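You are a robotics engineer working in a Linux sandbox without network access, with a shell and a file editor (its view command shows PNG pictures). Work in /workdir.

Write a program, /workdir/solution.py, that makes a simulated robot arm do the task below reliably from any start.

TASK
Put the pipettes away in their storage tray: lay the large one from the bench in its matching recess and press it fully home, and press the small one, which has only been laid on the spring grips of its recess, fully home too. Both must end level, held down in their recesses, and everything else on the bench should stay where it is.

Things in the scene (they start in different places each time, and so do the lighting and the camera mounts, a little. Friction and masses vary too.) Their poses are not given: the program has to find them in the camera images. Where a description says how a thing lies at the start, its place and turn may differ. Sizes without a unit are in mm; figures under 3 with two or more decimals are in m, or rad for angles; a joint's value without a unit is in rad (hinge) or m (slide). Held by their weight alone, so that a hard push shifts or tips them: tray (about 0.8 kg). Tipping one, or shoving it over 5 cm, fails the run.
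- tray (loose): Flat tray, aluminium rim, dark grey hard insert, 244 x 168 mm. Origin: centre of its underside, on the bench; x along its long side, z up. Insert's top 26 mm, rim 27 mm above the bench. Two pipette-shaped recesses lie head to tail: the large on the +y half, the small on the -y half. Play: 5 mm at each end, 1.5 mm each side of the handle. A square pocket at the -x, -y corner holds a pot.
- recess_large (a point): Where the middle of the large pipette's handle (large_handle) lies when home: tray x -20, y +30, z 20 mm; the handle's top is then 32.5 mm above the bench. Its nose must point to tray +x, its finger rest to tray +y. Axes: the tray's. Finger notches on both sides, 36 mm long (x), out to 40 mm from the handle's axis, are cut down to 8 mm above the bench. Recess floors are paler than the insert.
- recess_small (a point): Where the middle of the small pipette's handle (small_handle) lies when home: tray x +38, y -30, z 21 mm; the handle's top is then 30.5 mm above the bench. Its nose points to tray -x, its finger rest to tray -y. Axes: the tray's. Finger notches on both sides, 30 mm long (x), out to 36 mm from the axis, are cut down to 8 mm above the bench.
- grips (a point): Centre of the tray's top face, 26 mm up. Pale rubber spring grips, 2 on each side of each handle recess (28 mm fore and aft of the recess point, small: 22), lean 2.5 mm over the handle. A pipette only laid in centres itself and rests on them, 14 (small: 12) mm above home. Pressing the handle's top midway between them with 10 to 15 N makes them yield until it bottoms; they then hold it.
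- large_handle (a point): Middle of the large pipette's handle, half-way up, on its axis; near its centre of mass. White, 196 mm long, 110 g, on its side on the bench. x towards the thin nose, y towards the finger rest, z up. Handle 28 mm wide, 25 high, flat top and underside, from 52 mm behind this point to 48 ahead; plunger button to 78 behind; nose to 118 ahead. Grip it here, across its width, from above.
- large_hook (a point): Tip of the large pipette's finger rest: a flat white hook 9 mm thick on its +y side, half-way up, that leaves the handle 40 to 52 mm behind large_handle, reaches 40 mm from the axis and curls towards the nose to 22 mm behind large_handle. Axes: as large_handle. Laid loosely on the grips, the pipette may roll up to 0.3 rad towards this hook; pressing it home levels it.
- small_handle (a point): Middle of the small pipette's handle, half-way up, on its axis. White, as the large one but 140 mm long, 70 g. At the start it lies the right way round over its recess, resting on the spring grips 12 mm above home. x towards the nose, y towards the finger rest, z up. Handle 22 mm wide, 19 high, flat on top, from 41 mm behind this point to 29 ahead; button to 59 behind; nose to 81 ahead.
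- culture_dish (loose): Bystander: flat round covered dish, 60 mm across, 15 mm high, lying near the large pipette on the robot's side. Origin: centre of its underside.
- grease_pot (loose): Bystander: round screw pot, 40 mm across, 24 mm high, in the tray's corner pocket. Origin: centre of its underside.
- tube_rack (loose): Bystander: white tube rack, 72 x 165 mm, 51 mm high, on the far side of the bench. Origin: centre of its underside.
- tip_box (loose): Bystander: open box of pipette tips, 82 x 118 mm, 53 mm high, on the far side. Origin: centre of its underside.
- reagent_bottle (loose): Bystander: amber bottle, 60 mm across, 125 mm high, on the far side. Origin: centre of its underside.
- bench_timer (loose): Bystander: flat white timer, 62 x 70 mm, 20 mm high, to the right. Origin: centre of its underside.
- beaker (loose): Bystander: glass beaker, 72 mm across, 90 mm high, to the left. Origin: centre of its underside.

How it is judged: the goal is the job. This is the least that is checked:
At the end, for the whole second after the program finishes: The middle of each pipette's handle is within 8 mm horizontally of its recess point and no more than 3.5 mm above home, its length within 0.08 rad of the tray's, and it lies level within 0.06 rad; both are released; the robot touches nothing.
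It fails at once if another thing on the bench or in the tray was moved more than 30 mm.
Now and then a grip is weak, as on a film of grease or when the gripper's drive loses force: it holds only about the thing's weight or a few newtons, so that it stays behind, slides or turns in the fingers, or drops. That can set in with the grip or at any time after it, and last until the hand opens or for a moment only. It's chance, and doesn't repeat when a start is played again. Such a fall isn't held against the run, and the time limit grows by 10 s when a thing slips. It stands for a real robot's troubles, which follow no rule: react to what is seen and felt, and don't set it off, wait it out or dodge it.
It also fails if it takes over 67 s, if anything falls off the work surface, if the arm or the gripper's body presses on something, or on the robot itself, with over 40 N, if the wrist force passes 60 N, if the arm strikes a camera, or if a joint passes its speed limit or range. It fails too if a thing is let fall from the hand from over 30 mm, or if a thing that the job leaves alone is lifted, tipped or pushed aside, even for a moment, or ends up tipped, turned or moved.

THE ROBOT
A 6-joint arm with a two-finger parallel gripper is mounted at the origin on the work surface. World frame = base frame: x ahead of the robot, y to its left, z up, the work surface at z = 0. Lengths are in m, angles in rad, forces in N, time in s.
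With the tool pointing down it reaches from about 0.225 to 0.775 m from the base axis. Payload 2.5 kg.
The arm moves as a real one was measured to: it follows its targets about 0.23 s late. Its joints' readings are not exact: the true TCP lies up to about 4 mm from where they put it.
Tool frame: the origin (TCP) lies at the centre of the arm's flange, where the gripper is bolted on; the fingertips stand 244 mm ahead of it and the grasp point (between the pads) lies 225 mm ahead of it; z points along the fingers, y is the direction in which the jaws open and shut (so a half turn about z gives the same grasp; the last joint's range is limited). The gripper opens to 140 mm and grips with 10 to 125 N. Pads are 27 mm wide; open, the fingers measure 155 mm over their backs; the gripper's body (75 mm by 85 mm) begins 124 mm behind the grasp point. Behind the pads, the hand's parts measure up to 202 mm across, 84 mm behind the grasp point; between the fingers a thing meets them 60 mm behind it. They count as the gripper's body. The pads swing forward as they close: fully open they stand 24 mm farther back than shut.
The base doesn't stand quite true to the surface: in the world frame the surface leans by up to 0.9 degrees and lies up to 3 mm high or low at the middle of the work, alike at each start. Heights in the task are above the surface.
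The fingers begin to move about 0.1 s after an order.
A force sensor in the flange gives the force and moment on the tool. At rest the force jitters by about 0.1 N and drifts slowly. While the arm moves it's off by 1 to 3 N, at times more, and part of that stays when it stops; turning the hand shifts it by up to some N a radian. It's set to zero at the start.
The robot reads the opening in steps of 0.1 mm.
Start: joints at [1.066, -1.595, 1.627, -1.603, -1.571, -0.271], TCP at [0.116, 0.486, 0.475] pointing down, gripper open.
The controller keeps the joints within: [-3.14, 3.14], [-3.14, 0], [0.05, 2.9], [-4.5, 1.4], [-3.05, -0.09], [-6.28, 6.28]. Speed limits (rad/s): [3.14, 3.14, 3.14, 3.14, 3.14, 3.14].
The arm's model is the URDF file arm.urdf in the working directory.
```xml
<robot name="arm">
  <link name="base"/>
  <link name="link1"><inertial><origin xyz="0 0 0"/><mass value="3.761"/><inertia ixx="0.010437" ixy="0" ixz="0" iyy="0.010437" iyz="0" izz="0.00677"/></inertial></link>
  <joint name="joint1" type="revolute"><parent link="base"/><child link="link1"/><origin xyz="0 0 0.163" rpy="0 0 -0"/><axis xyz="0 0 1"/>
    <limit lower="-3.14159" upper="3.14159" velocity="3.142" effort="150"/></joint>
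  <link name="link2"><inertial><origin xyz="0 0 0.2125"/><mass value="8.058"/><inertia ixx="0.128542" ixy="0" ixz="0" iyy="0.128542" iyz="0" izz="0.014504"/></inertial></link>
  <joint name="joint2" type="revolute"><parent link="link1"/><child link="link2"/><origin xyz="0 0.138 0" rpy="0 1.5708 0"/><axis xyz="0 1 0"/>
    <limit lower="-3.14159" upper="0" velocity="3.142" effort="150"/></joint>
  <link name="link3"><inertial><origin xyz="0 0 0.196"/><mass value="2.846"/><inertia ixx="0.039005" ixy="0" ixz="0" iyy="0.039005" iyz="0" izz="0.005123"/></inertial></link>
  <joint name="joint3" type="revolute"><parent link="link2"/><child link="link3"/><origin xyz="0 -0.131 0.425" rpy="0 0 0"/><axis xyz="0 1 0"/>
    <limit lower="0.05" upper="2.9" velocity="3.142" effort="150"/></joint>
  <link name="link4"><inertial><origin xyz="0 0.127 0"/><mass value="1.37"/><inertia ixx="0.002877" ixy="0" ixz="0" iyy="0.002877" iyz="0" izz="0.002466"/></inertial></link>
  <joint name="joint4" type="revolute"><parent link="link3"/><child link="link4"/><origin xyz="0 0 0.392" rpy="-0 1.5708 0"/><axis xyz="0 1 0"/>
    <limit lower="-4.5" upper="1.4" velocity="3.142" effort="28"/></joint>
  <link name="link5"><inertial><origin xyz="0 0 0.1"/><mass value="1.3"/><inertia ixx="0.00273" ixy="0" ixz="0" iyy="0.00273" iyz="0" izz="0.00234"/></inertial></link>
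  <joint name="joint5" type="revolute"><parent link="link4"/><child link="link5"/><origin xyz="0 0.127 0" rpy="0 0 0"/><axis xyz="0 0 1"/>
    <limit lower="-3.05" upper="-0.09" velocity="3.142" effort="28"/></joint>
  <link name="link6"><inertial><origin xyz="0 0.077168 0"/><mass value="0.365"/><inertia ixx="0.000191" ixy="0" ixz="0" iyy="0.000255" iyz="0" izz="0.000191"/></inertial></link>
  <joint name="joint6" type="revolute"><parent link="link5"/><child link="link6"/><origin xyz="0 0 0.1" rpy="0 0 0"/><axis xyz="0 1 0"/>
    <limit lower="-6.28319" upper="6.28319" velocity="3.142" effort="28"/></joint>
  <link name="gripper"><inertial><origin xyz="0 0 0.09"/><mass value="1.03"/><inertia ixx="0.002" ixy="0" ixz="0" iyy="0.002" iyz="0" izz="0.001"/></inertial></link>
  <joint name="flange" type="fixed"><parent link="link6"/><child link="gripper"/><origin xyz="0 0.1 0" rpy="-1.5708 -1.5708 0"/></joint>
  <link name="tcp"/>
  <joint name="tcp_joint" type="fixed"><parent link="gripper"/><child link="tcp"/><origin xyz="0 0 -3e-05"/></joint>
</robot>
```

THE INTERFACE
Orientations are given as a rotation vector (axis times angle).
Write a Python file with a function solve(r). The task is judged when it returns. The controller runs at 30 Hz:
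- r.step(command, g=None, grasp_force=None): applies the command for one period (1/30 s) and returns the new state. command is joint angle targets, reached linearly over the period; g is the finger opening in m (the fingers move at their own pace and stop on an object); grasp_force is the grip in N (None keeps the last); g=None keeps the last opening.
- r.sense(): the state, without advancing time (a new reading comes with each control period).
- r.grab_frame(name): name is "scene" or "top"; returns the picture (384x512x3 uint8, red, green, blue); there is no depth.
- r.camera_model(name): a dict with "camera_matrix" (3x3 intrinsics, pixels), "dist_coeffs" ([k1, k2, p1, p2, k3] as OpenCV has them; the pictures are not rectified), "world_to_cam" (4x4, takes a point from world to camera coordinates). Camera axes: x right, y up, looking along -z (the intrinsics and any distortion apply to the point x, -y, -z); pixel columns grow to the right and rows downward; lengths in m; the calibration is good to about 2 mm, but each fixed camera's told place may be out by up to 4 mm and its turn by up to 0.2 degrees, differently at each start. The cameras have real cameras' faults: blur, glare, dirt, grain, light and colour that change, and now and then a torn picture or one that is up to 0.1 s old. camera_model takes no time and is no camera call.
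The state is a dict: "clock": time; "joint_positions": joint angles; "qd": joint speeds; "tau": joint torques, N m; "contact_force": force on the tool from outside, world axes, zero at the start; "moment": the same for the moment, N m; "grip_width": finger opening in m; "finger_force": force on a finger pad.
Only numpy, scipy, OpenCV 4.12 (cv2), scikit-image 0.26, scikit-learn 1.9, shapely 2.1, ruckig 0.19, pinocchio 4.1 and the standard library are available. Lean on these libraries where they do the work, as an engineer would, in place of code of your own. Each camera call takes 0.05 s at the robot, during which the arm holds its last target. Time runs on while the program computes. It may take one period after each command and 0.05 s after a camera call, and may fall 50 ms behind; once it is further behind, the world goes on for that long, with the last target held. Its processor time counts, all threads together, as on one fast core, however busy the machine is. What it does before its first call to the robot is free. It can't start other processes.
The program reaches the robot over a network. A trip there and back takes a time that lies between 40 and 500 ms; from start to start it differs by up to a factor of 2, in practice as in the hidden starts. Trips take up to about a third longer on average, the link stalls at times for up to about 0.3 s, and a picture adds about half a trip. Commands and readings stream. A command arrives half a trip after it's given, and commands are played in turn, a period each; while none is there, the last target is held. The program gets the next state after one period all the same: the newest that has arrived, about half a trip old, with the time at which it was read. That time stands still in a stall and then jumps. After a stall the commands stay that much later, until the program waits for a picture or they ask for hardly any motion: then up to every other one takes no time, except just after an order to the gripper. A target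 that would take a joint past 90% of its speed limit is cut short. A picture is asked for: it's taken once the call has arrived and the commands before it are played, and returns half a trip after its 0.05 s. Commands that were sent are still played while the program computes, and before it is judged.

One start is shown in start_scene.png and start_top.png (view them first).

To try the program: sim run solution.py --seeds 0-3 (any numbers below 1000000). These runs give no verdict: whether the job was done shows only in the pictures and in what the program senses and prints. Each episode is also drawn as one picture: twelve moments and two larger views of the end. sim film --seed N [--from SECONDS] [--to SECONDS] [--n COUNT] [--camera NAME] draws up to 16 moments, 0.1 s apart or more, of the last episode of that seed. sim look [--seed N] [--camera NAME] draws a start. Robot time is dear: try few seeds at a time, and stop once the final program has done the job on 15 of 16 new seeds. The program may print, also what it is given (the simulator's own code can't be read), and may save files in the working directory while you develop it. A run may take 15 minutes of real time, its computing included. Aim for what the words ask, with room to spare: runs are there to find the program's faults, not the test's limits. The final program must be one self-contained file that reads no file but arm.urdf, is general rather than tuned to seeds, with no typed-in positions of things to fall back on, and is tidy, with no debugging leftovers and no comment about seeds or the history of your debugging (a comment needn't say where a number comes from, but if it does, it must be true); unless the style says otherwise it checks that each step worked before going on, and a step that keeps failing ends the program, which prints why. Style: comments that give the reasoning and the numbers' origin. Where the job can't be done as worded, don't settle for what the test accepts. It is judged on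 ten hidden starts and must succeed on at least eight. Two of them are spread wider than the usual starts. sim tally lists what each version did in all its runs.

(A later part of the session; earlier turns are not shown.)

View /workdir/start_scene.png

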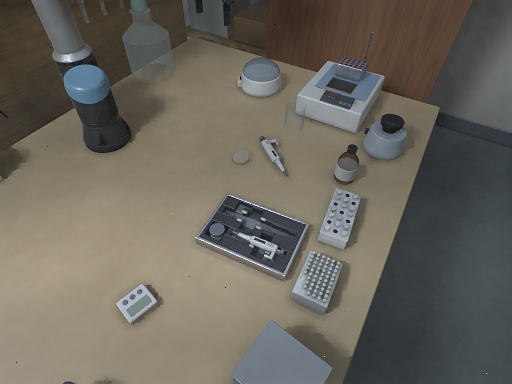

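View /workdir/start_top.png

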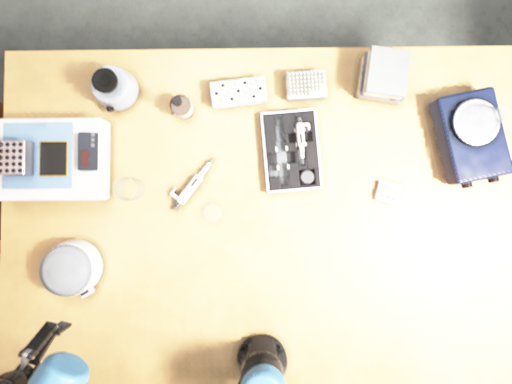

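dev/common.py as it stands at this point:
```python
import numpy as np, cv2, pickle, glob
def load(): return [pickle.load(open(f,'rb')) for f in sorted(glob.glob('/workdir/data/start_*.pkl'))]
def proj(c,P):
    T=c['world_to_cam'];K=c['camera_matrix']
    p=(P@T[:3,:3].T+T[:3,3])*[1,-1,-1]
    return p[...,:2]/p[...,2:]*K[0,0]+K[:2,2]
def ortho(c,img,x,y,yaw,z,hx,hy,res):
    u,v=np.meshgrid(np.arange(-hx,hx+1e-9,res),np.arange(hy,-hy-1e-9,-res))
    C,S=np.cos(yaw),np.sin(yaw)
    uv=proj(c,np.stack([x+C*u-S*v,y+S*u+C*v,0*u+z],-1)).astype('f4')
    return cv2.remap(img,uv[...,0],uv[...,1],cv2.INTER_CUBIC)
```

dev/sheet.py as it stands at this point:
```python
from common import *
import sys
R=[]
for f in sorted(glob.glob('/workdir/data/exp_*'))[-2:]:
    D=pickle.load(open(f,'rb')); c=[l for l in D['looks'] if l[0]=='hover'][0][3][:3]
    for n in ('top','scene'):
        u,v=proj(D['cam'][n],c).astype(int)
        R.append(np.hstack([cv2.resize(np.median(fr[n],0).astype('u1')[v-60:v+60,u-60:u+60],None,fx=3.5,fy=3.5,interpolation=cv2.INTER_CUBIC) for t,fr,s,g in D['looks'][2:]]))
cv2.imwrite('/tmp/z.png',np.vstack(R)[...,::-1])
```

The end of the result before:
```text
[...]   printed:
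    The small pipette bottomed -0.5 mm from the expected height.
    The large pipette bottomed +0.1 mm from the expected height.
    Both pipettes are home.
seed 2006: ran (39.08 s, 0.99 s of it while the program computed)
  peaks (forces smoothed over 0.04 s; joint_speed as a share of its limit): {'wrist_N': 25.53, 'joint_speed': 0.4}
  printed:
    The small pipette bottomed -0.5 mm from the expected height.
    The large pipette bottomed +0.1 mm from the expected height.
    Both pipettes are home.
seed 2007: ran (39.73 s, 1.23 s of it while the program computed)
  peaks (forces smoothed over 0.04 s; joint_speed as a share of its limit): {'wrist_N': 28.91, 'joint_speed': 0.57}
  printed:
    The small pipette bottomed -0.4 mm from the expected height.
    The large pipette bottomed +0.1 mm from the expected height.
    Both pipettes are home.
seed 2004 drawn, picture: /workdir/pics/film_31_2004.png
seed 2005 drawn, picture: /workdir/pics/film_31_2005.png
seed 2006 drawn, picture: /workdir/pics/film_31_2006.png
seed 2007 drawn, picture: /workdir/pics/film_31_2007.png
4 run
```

```bash
cd /workdir; cat > dev/ends.py <<'E'
import cv2,glob,sys,numpy as np
T=[]
for s in range(int(sys.argv[1]),int(sys.argv[2])+1):
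    im=cv2.imread(glob.glob(f'/workdir/pics/film_*_{s}.png')[-1])
    first=cv2.resize(im[:225,:300],(600,450),interpolation=cv2.INTER_CUBIC); last=im[675:,600:]
    small=cv2.resize(im[450:675,900:],(600,450),interpolation=cv2.INTER_CUBIC)
    d=(cv2.absdiff(cv2.GaussianBlur(first,(0,0),1),cv2.GaussianBlur(small,(0,0),1)).astype(int)*4).clip(0,255).astype('u1')
    t=np.hstack([last[60:440,130:520],d[60:440,130:520]]); t=cv2.resize(t,None,fx=1.25,fy=1.25,interpolation=cv2.INTER_CUBIC); cv2.putText(t,str(s),(5,460),0,.8,(0,0,255),2); T.append(t)
cv2.imwrite('/tmp/z.png',np.vstack([np.hstack(T[i:i+2]) for i in range(0,len(T),2)]))
E
python dev/ends.py 2000 2007
```

View /tmp/z.png

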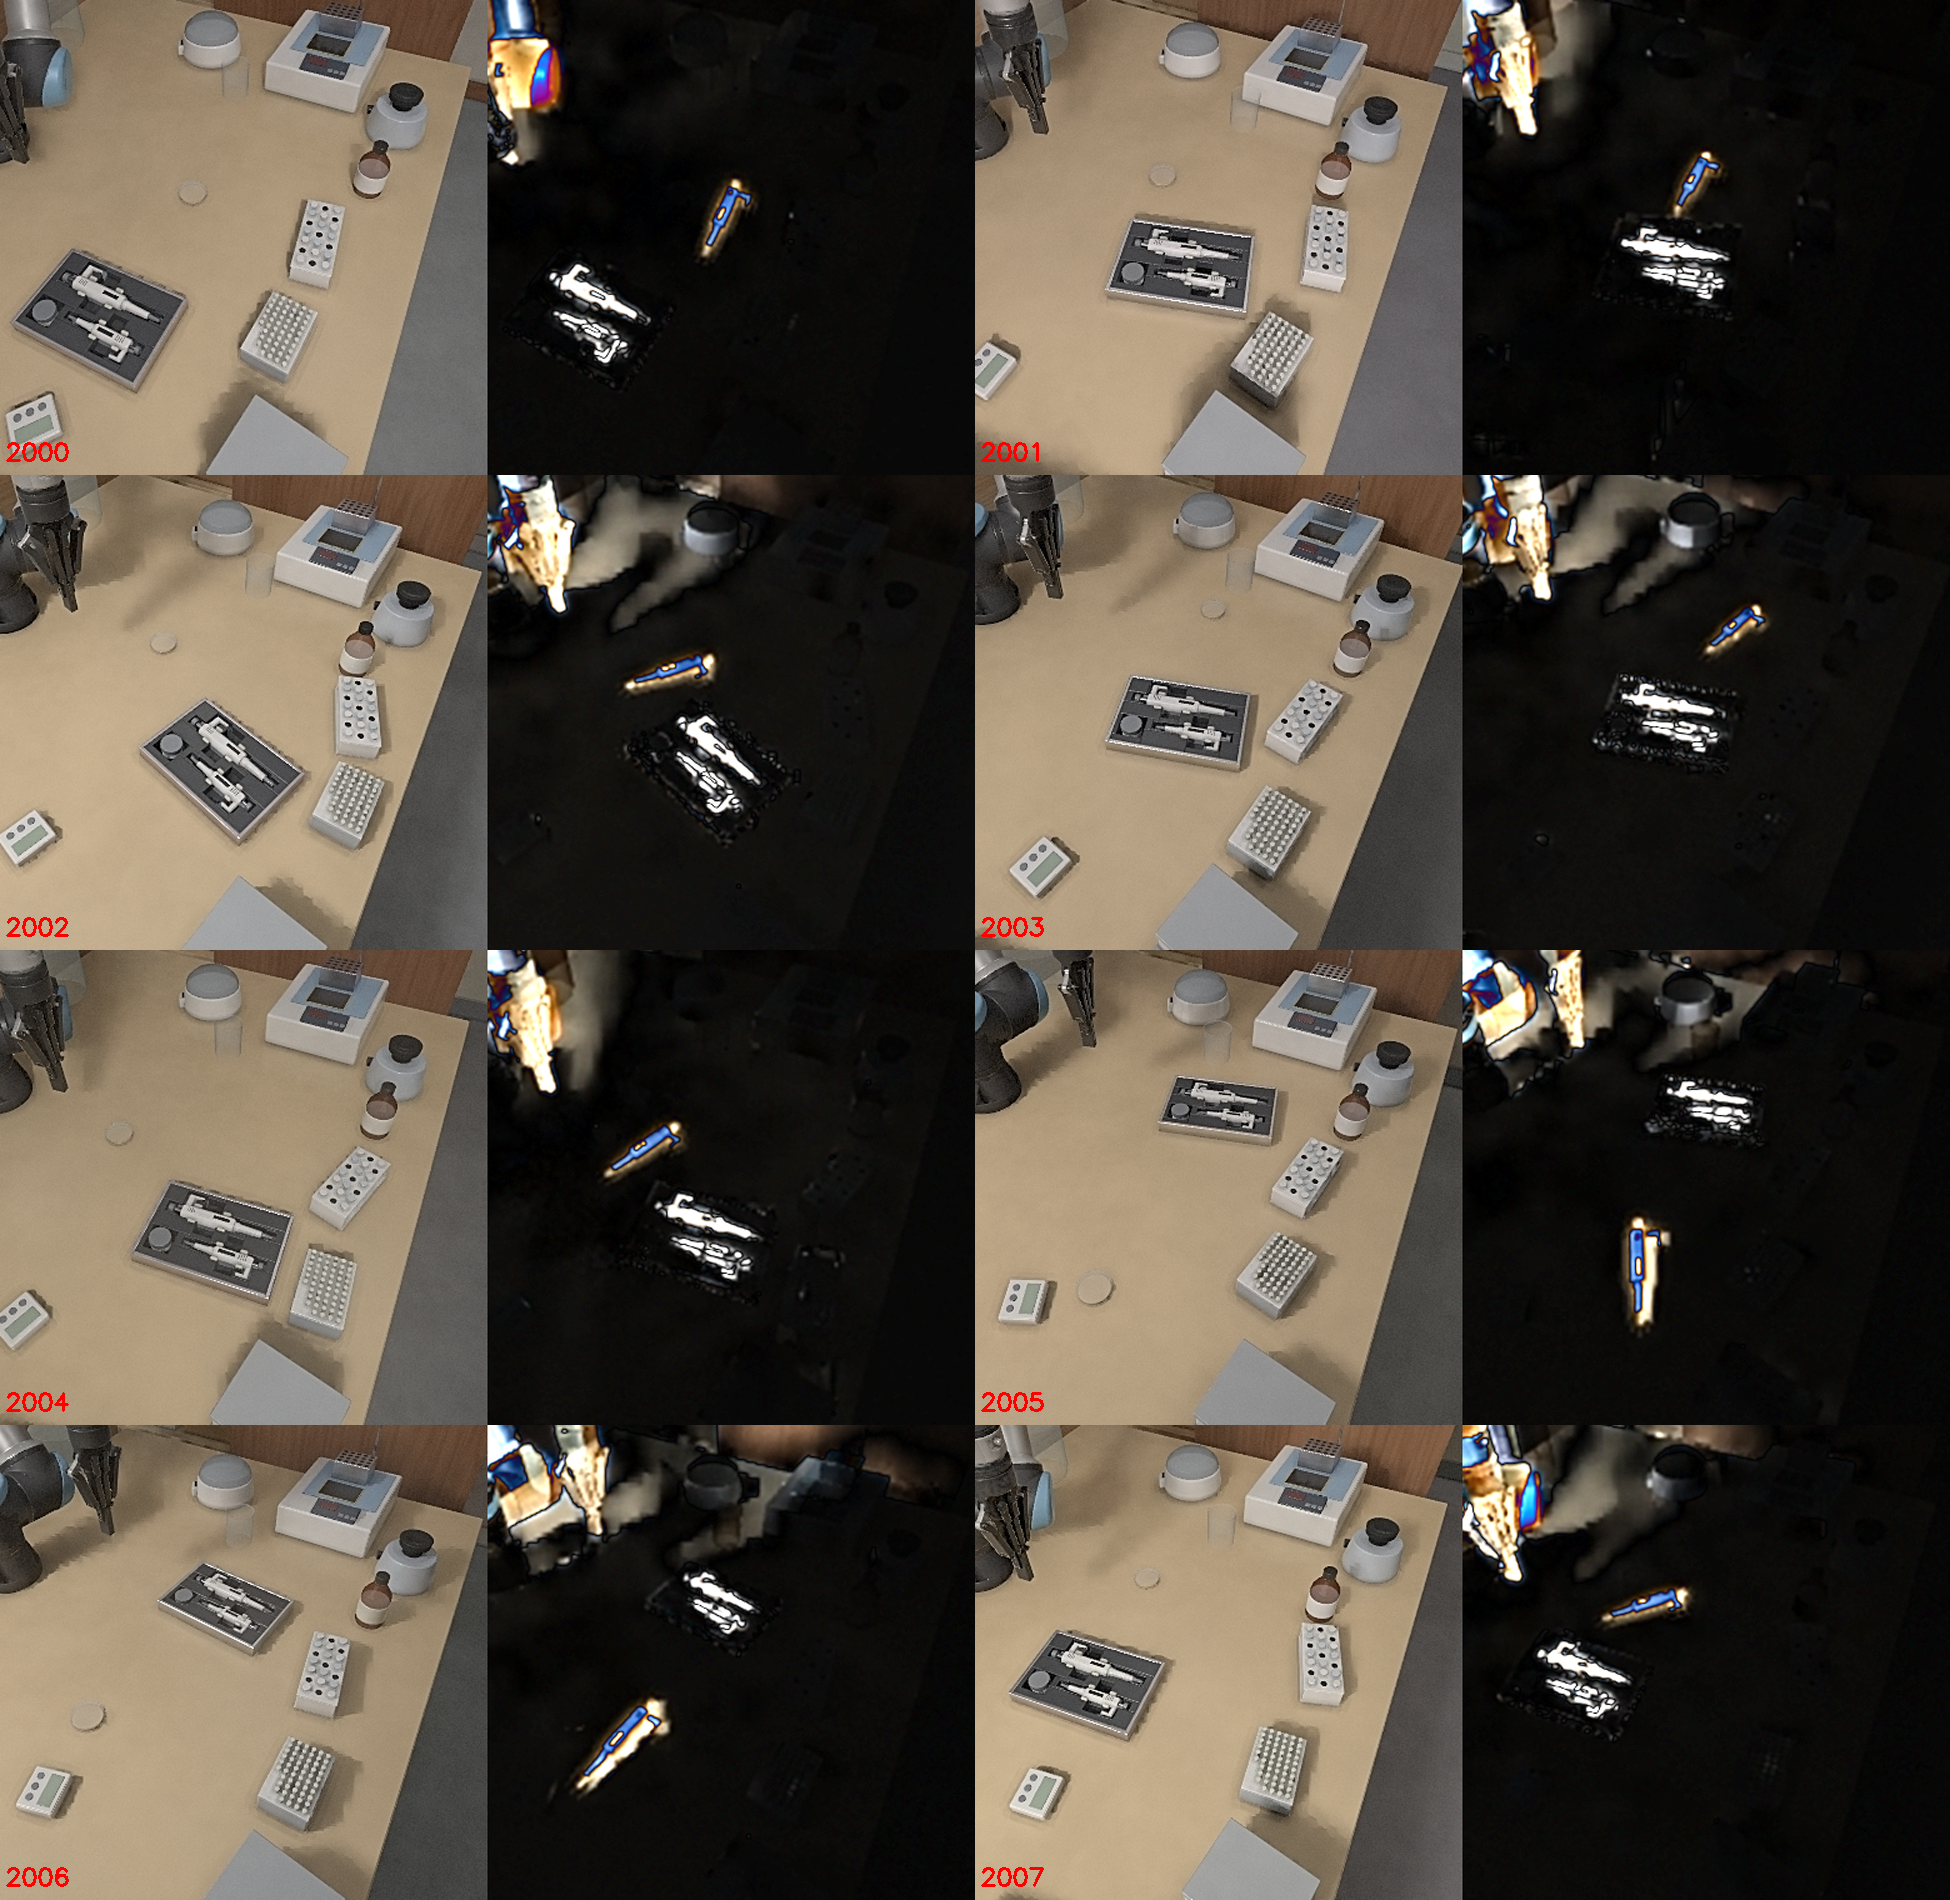

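```bash
cd /workdir; (sim run solution.py --seeds 2008-2011; sim run solution.py --seeds 2012-2015) | grep -v drawn; python dev/ends.py 2008 2015; sim tally solution.py
```

View /tmp/z.png

```text
seed 2008: ran (38.1 s, 0.79 s of it while the program computed)
  peaks (forces smoothed over 0.04 s; joint_speed as a share of its limit): {'wrist_N': 25.19, 'joint_speed': 0.53}
  printed:
    The small pipette bottomed -0.5 mm from the expected height.
    The large pipette bottomed +0.1 mm from the expected height.
    Both pipettes are home.
seed 2009: ran (36.78 s, 0.88 s of it while the program computed)
  peaks (forces smoothed over 0.04 s; joint_speed as a share of its limit): {'wrist_N': 22.26, 'joint_speed': 0.42}
  printed:
    The small pipette bottomed -0.5 mm from the expected height.
    The large pipette bottomed +0.1 mm from the expected height.
    Both pipettes are home.
seed 2010: ran (37.07 s, 1.23 s of it while the program computed)
  peaks (forces smoothed over 0.04 s; joint_speed as a share of its limit): {'wrist_N': 22.96, 'joint_speed': 0.42}
  printed:
    The small pipette bottomed -0.5 mm from the expected height.
    The large pipette bottomed +0.1 mm from the expected height.
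    Both pipettes are home.
seed 2011: ran (38.74 s, 0.98 s of it while the program computed)
  peaks (forces smoothed over 0.04 s; joint_speed as a share of its limit): {'wrist_N': 21.91, 'joint_speed': 0.48}
  printed:
    The small pipette bottomed -0.4 mm from the expected height.
    The large pipette bottomed +0.0 mm from the expected height.
    Both pipettes are home.
4 run
seed 2012: ran (37.03 s, 1.02 s of it while the program computed)
  peaks (forces smoothed over 0.04 s; joint_speed as a share of its limit): {'wrist_N': 23.5, 'joint_speed': 0.4}
  printed:
    The small pipette bottomed -0.5 mm from the expected height.
    The large pipette bottomed +0.1 mm from the expected height.
    Both pipettes are home.
seed 2013: ran (39.33 s, 1.34 s of it while the program computed)
  peaks (forces smoothed over 0.04 s; joint_speed as a share of its limit): {'wrist_N': 27.26, 'joint_speed': 0.55}
  printed:
    The small pipette bottomed -0.4 mm from the expected height.
    The large pipette bottomed +0.1 mm from the expected height.
    Both pipettes are home.
seed 2014: ran (36.33 s, 1.03 s of it while the program computed)
  peaks (forces smoothed over 0.04 s; joint_speed as a share of its limit): {'wrist_N': 24.76, 'joint_speed': 0.4}
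  printed:
    The small pipette bottomed -0.6 mm from the expected height.
    The large pipette bottomed +0.2 mm from the expected height.
    Both pipettes are home.
seed 2015: ran (38.15 s, 1.46 s of it while the program computed)
  peaks (forces smoothed over 0.04 s; joint_speed as a share of its limit): {'wrist_N': 23.34, 'joint_speed': 0.52}
  printed:
    The small pipette bottomed -0.4 mm from the expected height.
    The large pipette bottomed +0.1 mm from the expected height.
    Both pipettes are home.
4 run
versions 1-3: 8 runs
version 4, dev/exp.py: 2 runs, on seeds 1-2; peak wrist force 33 N, highest fall 1 mm, largest shift of a thing to be left alone 4 mm
version 5, dev/dbg.py: 4 runs, on seeds 3-6; peak wrist force 26 N, highest fall 1 mm, largest shift of a thing to be left alone 1 mm
version 6, dev/f_rim.py: 1 runs, on seeds 7; peak wrist force 27 N, highest fall 2 mm, largest shift of a thing to be left alone 8 mm
version 7, dev/f_top.py: 1 runs, on seeds 8; peak wrist force 23 N, highest fall 2 mm, largest shift of a thing to be left alone 1 mm
version 8, dev/f_long.py: 1 runs, on seeds 9; peak wrist force 27 N, highest fall 1 mm, largest shift of a thing to be left alone 0 mm
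version 9, dev/f_tilt.py: 1 runs, on seeds 11; peak wrist force 22 N, highest fall 1 mm, largest shift of a thing to be left alone 2 mm
version 10, dev/f_rim2.py: 1 runs, on seeds 12; peak wrist force 28 N, highest fall 2 mm, largest shift of a thing to be left alone 0 mm
version 11, dev/f_tilt2.py: 1 runs, on seeds 13; peak wrist force 23 N, highest fall 0 mm, largest shift of a thing to be left alone 0 mm
version 12, dev/f_rim.py: 1 runs, on seeds 14; peak wrist force 23 N, highest fall 2 mm, largest shift of a thing to be left alone 0 mm
version 13, dev/dbg.py: 1 runs, on seeds 127; peak wrist force 23 N, highest fall 1 mm, largest shift of a thing to be left alone 0 mm
version 14, dev/f_tilt3.py: 1 runs, on seeds 15; peak wrist force 22 N, highest fall 1 mm, largest shift of a thing to be left alone 2 mm
version 15, solution.py as it stands: 16 runs, on seeds 2000-2015; peak wrist force 29 N, highest fall 1 mm, largest shift of a thing to be left alone 2 mm
```

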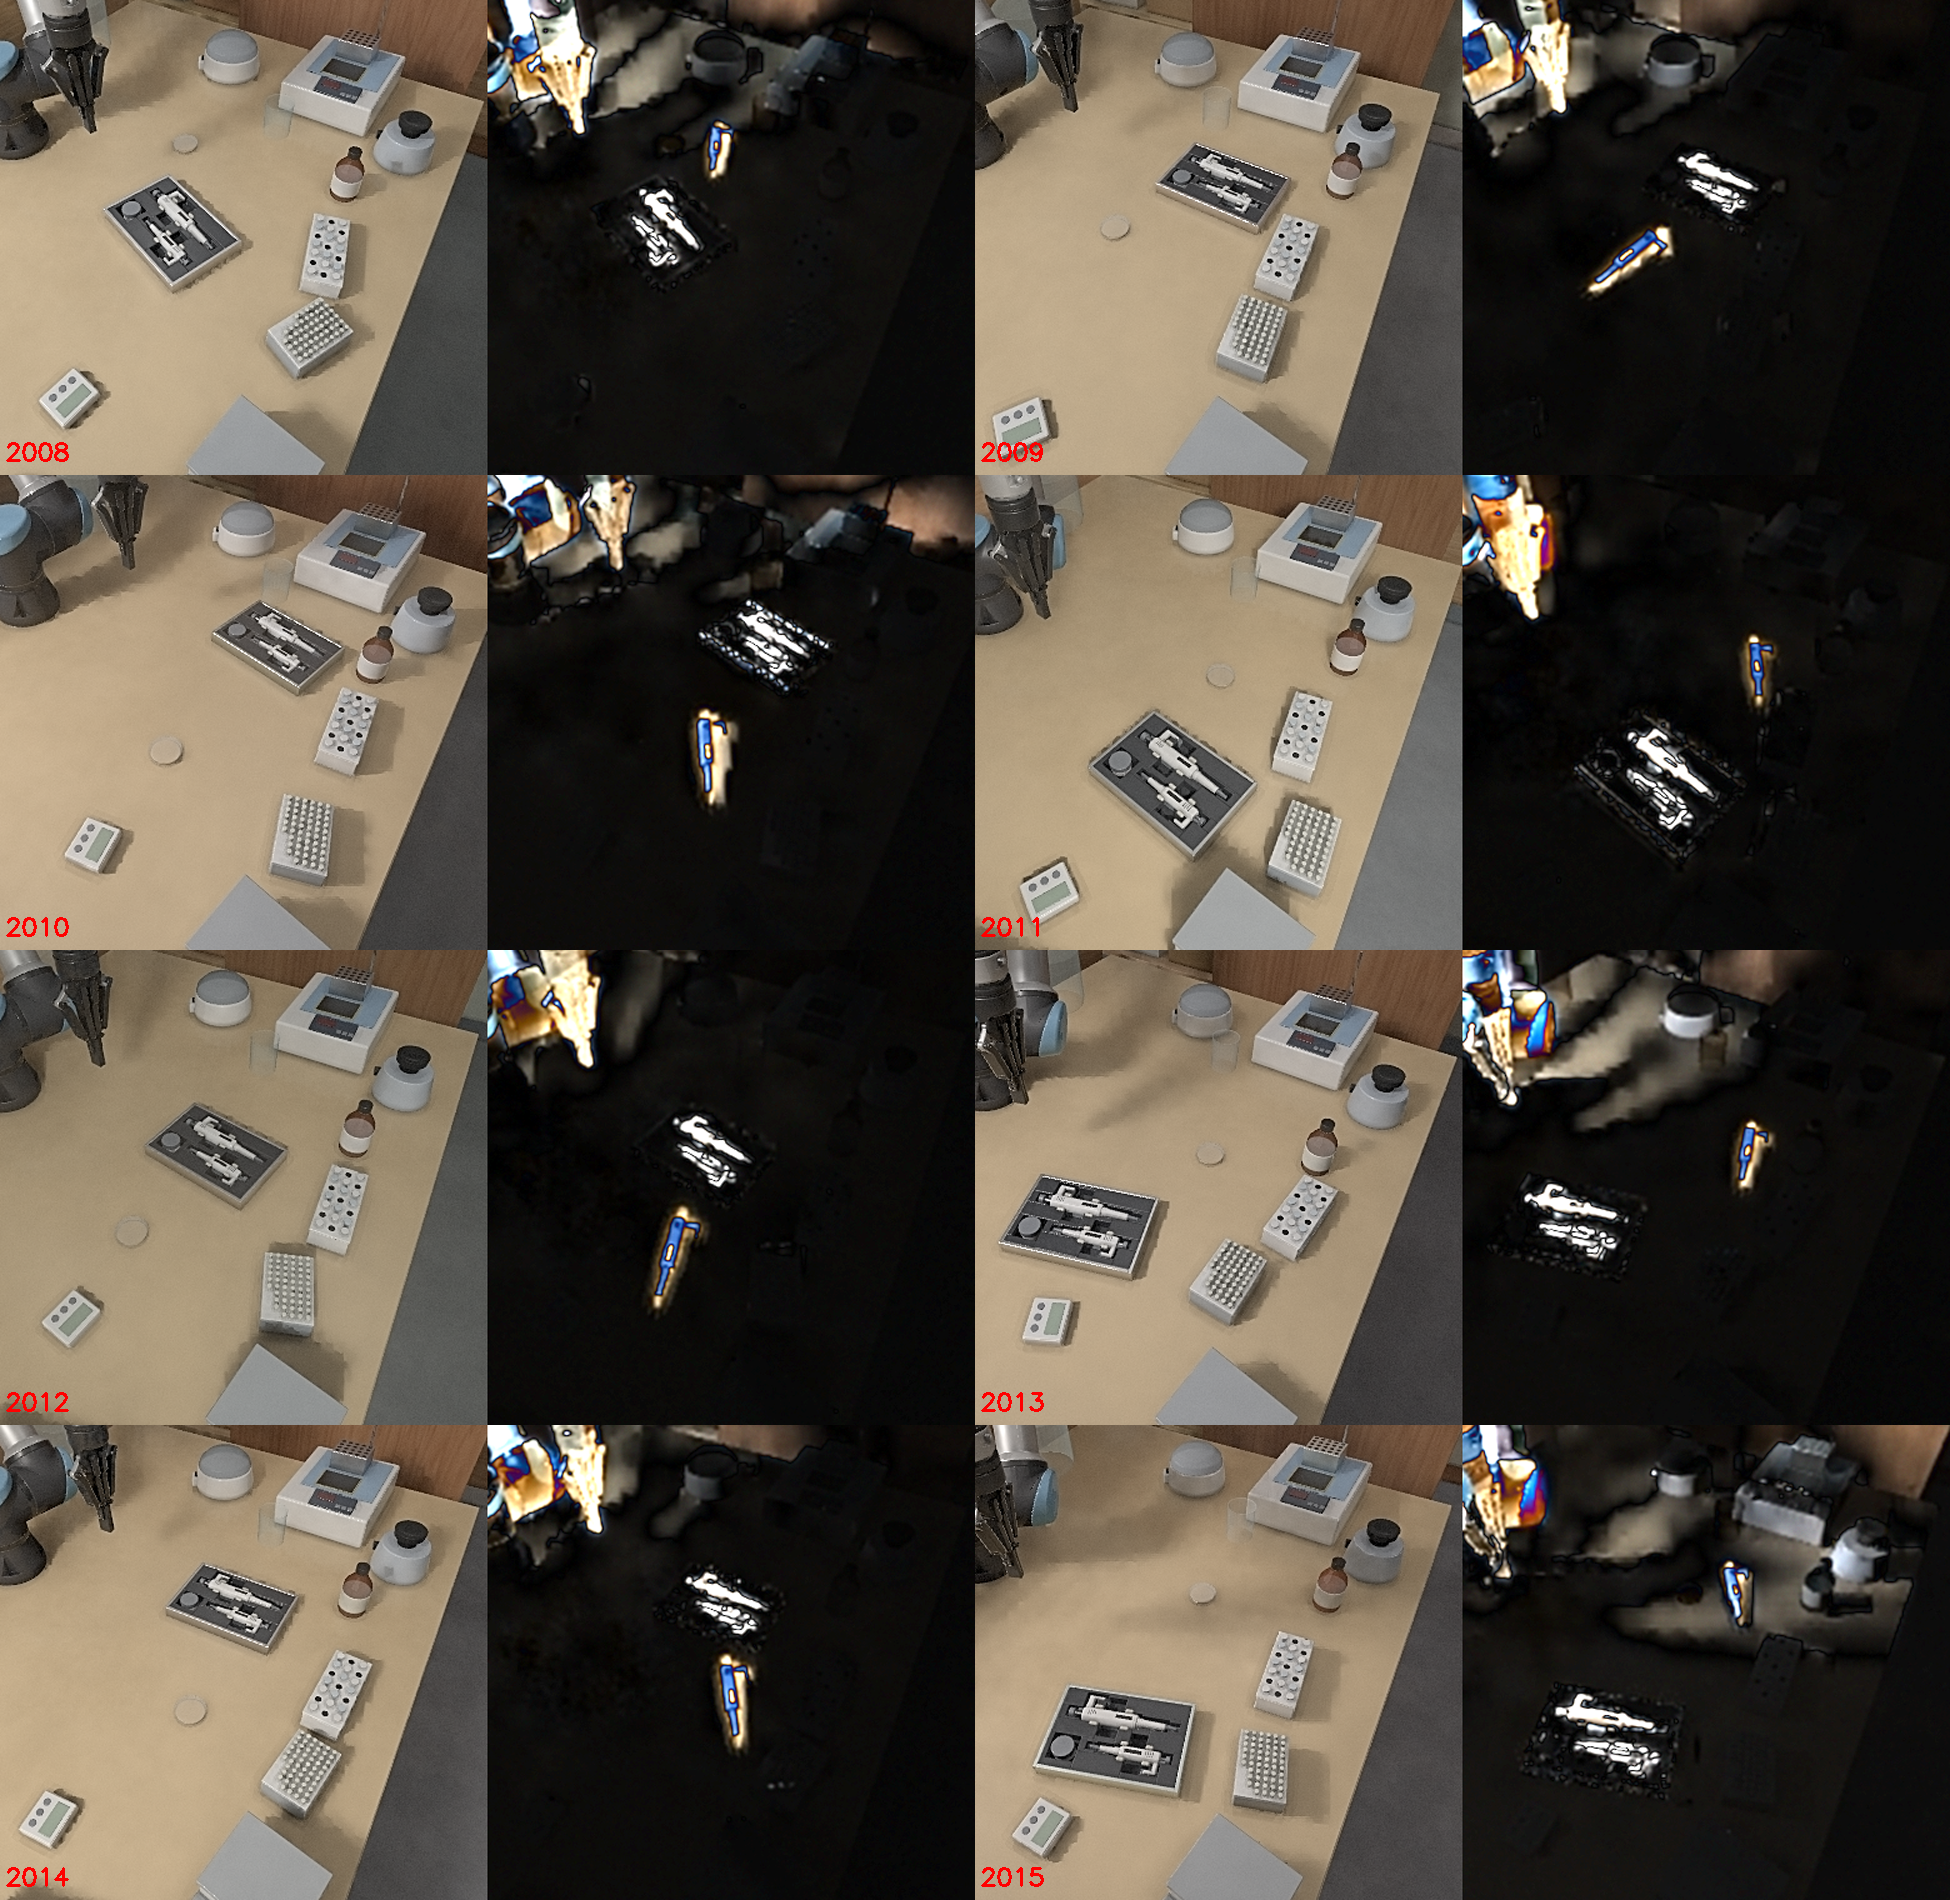

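```bash
cd /workdir/dev; python -c "
from common import *
D=pickle.load(open(glob.glob('../data/run_*496_-113*')[0],'rb'))
L=[l for l in D['looks'] if l[0]=='scene']; o=[]
for l in (L[0],L[2],L[3],L[-1]):
    im=ortho(D['cam']['scene'],np.median(l[1],0).astype('u1'),.48,.02,-np.pi/2,.012,.11,.11,.0005)
    for k in range(0,441,40): cv2.line(im,(k,0),(k,440),(90,90,200)); cv2.line(im,(0,k),(440,k),(90,90,200))
    cv2.putText(im,'%.1f'%l[5]['clock'],(3,20),0,.7,(255,0,0),2); o.append(im)
cv2.imwrite('/tmp/z.png',np.hstack(o)[...,::-1])"; cd ..; grep -n -i -E "seed|DBG|pickle|environ" solution.py; wc -l solution.py
```

View /tmp/z.png

```text
892 solution.py
```

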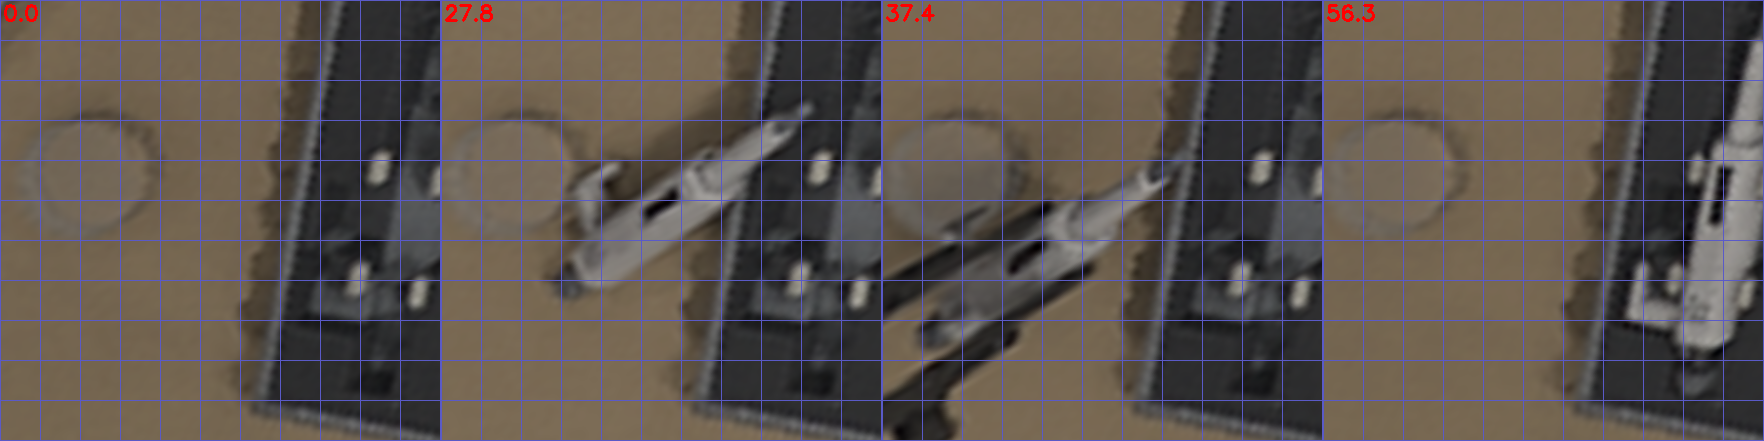

